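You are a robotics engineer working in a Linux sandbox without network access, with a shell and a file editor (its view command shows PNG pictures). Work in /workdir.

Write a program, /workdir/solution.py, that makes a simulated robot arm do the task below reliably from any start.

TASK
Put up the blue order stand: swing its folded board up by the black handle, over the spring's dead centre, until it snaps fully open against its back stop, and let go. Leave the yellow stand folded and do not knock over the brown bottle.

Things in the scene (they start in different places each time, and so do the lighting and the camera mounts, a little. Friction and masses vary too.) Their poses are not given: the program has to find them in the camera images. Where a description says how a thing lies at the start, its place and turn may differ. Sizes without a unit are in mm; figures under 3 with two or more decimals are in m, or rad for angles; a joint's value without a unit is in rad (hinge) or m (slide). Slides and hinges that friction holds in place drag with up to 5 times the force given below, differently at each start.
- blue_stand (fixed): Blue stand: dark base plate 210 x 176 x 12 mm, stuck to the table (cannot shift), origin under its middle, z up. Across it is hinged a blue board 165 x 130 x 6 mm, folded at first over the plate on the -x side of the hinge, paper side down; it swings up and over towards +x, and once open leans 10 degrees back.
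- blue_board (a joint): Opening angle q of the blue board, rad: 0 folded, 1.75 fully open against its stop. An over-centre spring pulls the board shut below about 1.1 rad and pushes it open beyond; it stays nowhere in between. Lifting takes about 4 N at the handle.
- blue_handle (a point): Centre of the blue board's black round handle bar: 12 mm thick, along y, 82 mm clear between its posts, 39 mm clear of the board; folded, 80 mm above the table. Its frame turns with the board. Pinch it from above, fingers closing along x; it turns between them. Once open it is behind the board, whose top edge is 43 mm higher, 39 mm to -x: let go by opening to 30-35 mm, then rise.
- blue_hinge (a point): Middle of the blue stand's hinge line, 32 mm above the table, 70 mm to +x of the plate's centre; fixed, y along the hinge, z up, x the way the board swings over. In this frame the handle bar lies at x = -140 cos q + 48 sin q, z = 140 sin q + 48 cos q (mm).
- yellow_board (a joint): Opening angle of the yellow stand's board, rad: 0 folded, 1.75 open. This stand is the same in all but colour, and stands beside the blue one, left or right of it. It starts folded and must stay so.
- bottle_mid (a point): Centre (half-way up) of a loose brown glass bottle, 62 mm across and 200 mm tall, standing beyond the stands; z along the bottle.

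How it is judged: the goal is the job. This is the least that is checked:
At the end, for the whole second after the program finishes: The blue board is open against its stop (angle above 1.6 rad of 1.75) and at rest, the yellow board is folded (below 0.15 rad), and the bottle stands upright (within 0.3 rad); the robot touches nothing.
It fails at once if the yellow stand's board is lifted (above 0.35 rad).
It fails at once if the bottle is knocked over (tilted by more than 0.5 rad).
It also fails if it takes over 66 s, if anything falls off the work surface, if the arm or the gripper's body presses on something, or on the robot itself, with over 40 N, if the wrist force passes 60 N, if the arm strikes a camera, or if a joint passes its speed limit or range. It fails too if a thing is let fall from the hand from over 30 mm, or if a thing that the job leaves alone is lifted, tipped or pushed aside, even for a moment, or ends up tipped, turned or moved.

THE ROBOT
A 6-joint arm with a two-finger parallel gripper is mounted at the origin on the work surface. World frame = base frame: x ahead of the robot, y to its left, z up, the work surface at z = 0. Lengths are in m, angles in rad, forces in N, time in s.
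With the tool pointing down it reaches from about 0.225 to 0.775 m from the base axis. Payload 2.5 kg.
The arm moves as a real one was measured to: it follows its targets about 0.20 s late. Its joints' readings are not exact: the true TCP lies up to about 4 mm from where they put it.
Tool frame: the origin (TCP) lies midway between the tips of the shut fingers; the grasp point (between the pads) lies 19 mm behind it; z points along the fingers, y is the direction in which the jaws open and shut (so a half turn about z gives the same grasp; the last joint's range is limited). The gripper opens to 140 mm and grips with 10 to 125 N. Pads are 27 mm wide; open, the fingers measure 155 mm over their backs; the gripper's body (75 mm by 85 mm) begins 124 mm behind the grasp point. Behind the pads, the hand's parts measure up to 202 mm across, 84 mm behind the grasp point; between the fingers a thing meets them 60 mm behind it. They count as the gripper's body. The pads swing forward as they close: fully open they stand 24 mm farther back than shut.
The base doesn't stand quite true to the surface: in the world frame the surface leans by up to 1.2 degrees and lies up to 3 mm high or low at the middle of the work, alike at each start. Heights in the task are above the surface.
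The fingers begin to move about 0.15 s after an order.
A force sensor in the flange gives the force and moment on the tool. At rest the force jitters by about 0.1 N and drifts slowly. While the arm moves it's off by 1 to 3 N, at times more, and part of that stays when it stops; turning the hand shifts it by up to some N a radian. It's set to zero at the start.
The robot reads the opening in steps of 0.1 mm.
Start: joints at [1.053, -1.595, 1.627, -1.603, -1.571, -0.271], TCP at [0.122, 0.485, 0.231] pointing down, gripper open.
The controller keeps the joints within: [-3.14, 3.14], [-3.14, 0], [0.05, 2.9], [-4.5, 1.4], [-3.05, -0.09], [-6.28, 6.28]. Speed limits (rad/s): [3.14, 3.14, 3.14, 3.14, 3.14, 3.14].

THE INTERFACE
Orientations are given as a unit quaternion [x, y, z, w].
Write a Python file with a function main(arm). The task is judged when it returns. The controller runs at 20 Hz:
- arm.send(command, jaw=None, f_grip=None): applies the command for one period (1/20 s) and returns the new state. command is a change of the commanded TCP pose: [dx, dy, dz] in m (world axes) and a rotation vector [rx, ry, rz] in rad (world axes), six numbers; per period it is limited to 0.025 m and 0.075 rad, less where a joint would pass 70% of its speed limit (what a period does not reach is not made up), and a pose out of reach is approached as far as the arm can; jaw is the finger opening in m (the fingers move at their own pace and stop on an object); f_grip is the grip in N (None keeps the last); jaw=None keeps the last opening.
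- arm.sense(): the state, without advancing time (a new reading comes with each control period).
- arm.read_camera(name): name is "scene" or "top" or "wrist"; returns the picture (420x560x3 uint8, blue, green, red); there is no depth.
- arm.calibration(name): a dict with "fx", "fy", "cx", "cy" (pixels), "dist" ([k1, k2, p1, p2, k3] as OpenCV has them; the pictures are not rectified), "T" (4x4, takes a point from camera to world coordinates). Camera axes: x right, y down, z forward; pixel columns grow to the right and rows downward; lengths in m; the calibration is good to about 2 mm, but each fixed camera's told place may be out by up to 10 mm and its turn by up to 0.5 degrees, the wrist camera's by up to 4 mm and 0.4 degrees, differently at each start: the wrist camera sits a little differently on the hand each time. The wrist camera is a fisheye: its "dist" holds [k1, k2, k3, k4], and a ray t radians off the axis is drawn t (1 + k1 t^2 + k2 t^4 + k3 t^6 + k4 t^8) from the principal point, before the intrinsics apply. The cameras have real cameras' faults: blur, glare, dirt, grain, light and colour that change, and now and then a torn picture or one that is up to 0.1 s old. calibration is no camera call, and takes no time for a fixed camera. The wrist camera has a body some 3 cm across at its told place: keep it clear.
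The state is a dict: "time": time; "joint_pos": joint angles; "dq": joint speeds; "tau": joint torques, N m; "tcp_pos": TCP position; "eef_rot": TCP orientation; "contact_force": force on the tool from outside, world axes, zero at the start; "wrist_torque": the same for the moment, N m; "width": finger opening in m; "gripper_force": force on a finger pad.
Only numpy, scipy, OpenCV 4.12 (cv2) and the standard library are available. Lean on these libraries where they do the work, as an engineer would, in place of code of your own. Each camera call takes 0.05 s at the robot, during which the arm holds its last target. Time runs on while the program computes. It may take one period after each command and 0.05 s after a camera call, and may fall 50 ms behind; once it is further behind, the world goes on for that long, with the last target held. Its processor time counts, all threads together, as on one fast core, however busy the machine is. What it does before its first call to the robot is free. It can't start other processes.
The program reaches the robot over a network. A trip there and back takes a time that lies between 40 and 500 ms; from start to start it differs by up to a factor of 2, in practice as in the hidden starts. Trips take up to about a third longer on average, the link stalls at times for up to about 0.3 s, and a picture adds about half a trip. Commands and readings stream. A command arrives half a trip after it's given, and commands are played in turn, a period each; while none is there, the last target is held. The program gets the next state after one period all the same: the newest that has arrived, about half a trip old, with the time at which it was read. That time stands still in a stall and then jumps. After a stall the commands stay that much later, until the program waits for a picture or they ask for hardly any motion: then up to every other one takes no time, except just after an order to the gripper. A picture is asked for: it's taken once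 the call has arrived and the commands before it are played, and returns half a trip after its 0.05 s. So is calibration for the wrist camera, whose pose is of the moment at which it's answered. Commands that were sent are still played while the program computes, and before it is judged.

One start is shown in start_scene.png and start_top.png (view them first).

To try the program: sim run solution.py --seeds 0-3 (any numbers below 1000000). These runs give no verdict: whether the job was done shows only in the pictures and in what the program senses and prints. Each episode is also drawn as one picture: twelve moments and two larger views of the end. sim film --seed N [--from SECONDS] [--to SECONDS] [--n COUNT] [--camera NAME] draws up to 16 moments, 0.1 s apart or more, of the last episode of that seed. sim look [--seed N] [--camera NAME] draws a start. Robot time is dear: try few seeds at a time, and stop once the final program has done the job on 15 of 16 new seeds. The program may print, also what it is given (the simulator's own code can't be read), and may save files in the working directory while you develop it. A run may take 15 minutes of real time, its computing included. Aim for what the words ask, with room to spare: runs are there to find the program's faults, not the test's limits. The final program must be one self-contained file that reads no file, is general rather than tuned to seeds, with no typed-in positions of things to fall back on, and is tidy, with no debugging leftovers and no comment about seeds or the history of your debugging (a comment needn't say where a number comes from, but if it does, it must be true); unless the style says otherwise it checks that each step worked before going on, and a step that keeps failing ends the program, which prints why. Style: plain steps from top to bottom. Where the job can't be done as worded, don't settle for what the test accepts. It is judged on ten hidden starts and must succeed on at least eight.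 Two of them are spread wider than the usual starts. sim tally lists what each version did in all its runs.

View /workdir/start_scene.png

View /workdir/start_top.png

```bash
cd /workdir; ls -la; sim --help; sim run --help; sim look --help; sim film --help; nproc; python3 -V
```

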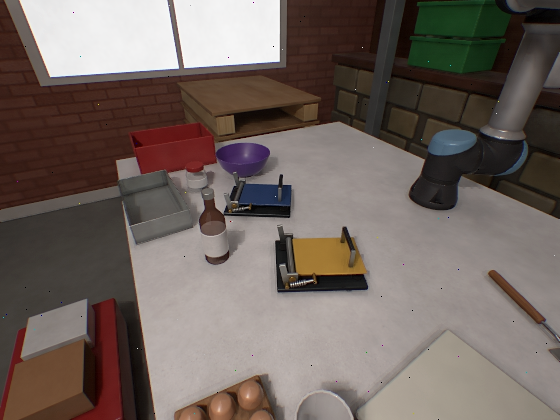

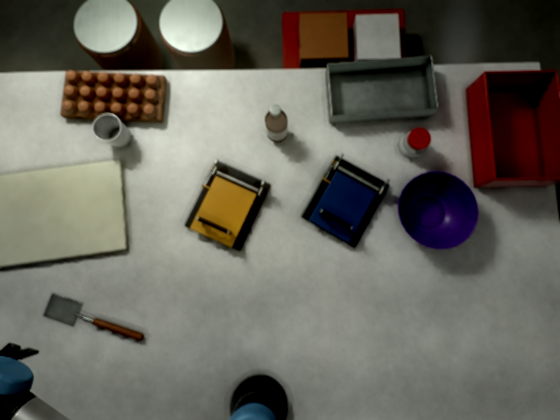

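```text
total 504
drwxr-xr-x  3 agent agent   4096 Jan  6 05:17 .
drwxr-xr-x 23 root  root    4096 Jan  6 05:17 ..
drwxr-xr-x  2 agent agent   4096 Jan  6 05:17 pics
-rw-r--r--  1 agent agent 272636 Jan  1  1970 start_scene.png
-rw-r--r--  1 agent agent 226345 Jan  1  1970 start_top.png
usage: sim [-h] {run,look,film,tally} ...

positional arguments:
  {run,look,film,tally}

options:
  -h, --help            show this help message and exit
usage: sim run [-h] [--seeds SEEDS] [--film] program

positional arguments:
  program

options:
  -h, --help     show this help message and exit
  --seeds SEEDS
  --film
usage: sim look [-h] [--seed SEED] [--camera CAMERA]

options:
  -h, --help       show this help message and exit
  --seed SEED
  --camera CAMERA
usage: sim film [-h] [--seed SEED] [--from START] [--to STOP] [--n N]
                [--camera CAMERA]

options:
  -h, --help       show this help message and exit
  --seed SEED
  --from START
  --to STOP
  --n N
  --camera CAMERA
4
Python 3.13.15
```

```bash
cd /workdir; for s in 1 2 3 4 5 6; do sim look --seed $s --camera top; done; sim look --seed 1; sim look --seed 1 --camera wrist; ls pics
```

```text
picture: /workdir/pics/look_1.png
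picture: /workdir/pics/look_2.png
picture: /workdir/pics/look_3.png
picture: /workdir/pics/look_4.png
picture: /workdir/pics/look_5.png
picture: /workdir/pics/look_6.png
picture: /workdir/pics/look_7.png
picture: /workdir/pics/look_8.png
look_1.png
look_2.png
look_3.png
look_4.png
look_5.png
look_6.png
look_7.png
look_8.png
```

```bash
cd /workdir; python3 -c "
import cv2,numpy as np
im=[cv2.imread(f'pics/look_{i}.png') for i in range(1,9)]
print([i.shape for i in im])
cv2.imwrite('m.png',np.vstack([np.hstack(im[:3]),np.hstack(im[3:6])]))
"
```

View /workdir/m.png

View /workdir/pics/look_7.png

View /workdir/pics/look_8.png

```text
[(420, 560, 3), (420, 560, 3), (420, 560, 3), (420, 560, 3), (420, 560, 3), (420, 560, 3), (420, 560, 3), (420, 560, 3)]
```

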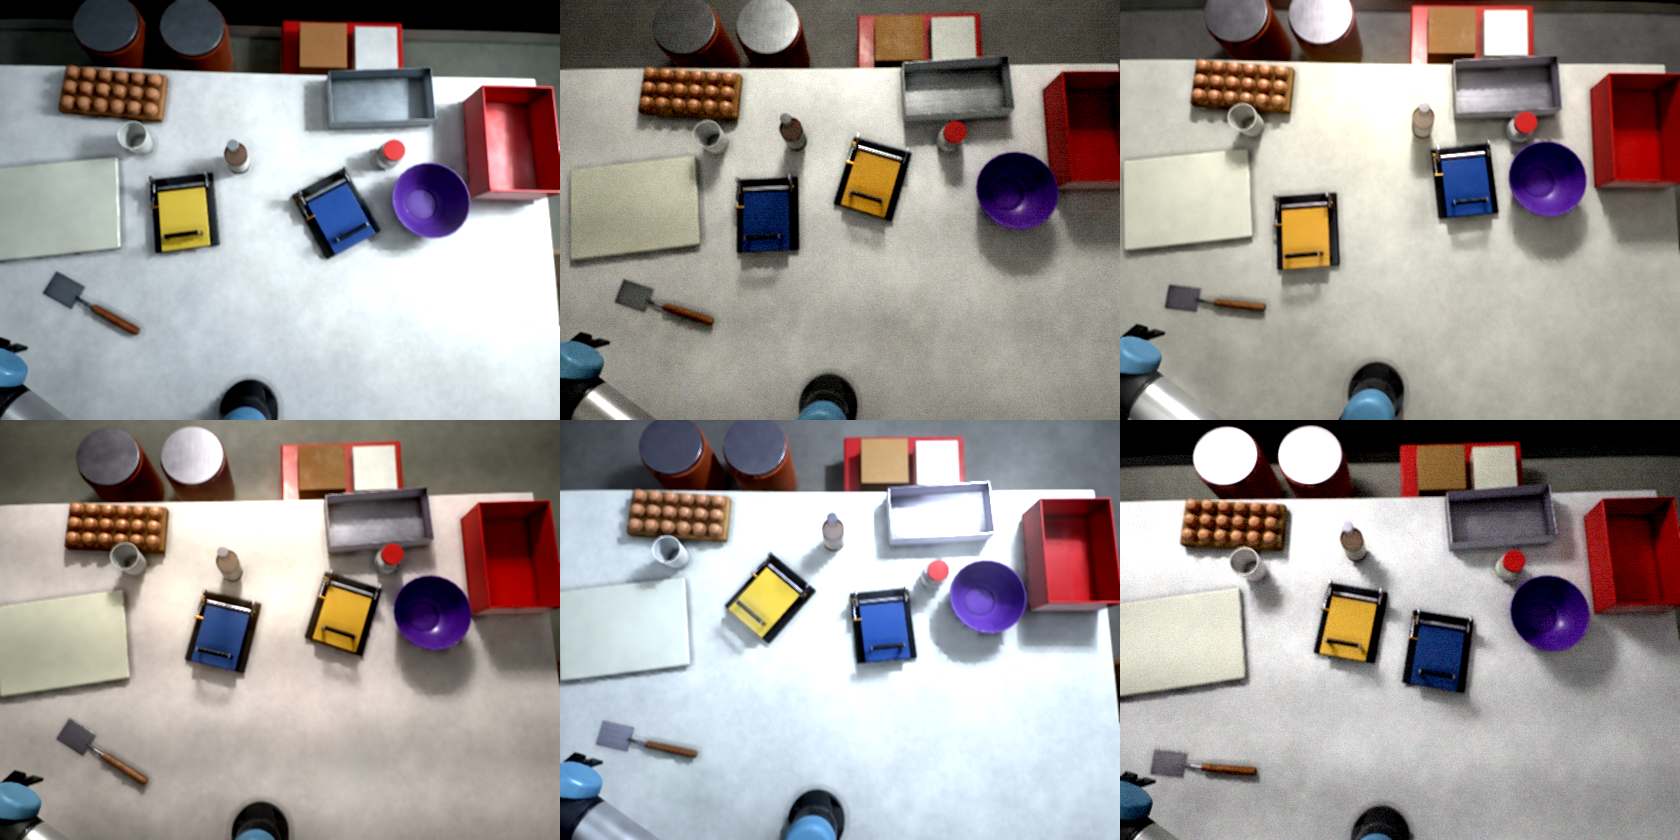

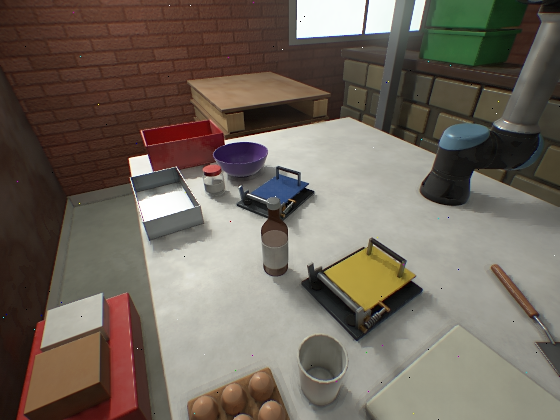

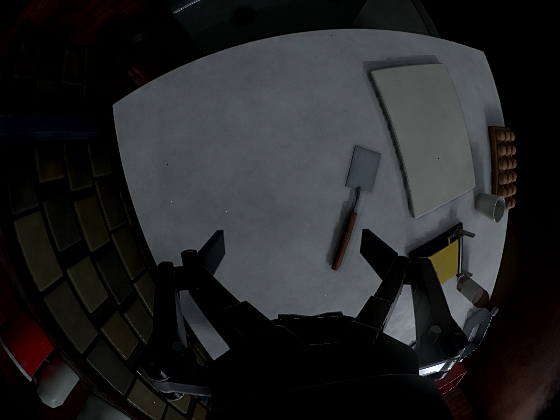

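```bash
cd /workdir; mkdir -p dev; cat > dev/dump.py <<'E'
import numpy as np
from scipy.spatial.transform import Rotation as R
def main(arm):
    np.set_printoptions(precision=4,suppress=True)
    s=arm.sense(); print(s)
    for n in ("top","scene","wrist"):
        c=arm.calibration(n); print(n,c, arm.sense()['time'])
    T=np.eye(4);T[:3,:3]=R.from_quat(s['eef_rot']).as_matrix();T[:3,3]=s['tcp_pos']
    print(T);print(np.linalg.inv(T)@np.array(c['T']))
    for i in range(3):
        arm.read_camera('top');print(arm.sense()['time'])
E
sim run dev/dump.py --seeds 1
```

```text
seed 1: ran (2.33 s)
  peaks (forces smoothed over 0.04 s; joint_speed as a share of its limit): {'wrist_N': 0.02, 'joint_speed': 0.0}
  printed:
    {'time': 0.0, 'joint_pos': array([ 1.0527, -1.5945,  1.6272, -1.6035, -1.5708, -0.2713]), 'dq': array([-0.0003,  0.0002, -0.0018,  0.0017, -0.0002,  0.0008]), 'tau': array([  0.0292, -23.2987, -23.6143,  -2.6499,   0.0321,   0.0511]), 'tcp_pos': array([0.1221, 0.4849, 0.2312]), 'eef_rot': array([ 0.7888,  0.6147,  0.    , -0.    ]), 'contact_force': array([0., 0., 0.]), 'wrist_torque': array([0.0145, 0.0097, 0.0055]), 'gripper_force': 0.0, 'width': 0.140049}
    top {'fx': 417.375, 'fy': 417.375, 'cx': 286.0625, 'cy': 187.1, 'dist': array([ 0.16, -0.22,  0.  ,  0.  ,  0.  ]), 'T': array([[ 0.0143, -0.9822,  0.1873,  0.3572],
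           [-0.9999, -0.0151, -0.0027, -0.0739],
           [ 0.0055, -0.1872, -0.9823,  1.2008],
           [ 0.    ,  0.    ,  0.    ,  1.    ]])} 0.0
    scene {'fx': 294.62222222222226, 'fy': 294.62222222222226, 'cx': 279.5, 'cy': 209.5, 'dist': array([ 0.003 , -0.0001,  0.    ,  0.    ,  0.    ]), 'T': array([[-0.8971,  0.2624, -0.3556,  0.8803],
           [ 0.4418,  0.5188, -0.7319,  0.5194],
           [-0.0076, -0.8137, -0.5813,  0.5384],
           [ 0.    ,  0.    ,  0.    ,  1.    ]])} 0.0
    wrist {'fx': 216.153, 'fy': 216.237, 'cx': 279.101, 'cy': 211.187, 'dist': array([-0.0224,  0.0043, -0.0032,  0.0003]), 'T': array([[ 0.9697, -0.2378, -0.0555,  0.1244],
           [-0.2442, -0.9436, -0.2235,  0.5651],
           [ 0.0008,  0.2303, -0.9731,  0.4538],
           [ 0.    ,  0.    ,  0.    ,  1.    ]])} 0.0833
    [[ 0.2443  0.9697  0.      0.1221]
     [ 0.9697 -0.2443  0.      0.4849]
     [ 0.      0.     -1.      0.2312]
     [ 0.      0.      0.      1.    ]]
    [[ 0.0002 -0.9731 -0.2303  0.0784]
     [ 1.     -0.      0.0008 -0.0174]
     [-0.0008 -0.2303  0.9731 -0.2226]
     [ 0.      0.      0.      1.    ]]
    0.3833
    0.6667
    0.95
1 run
```

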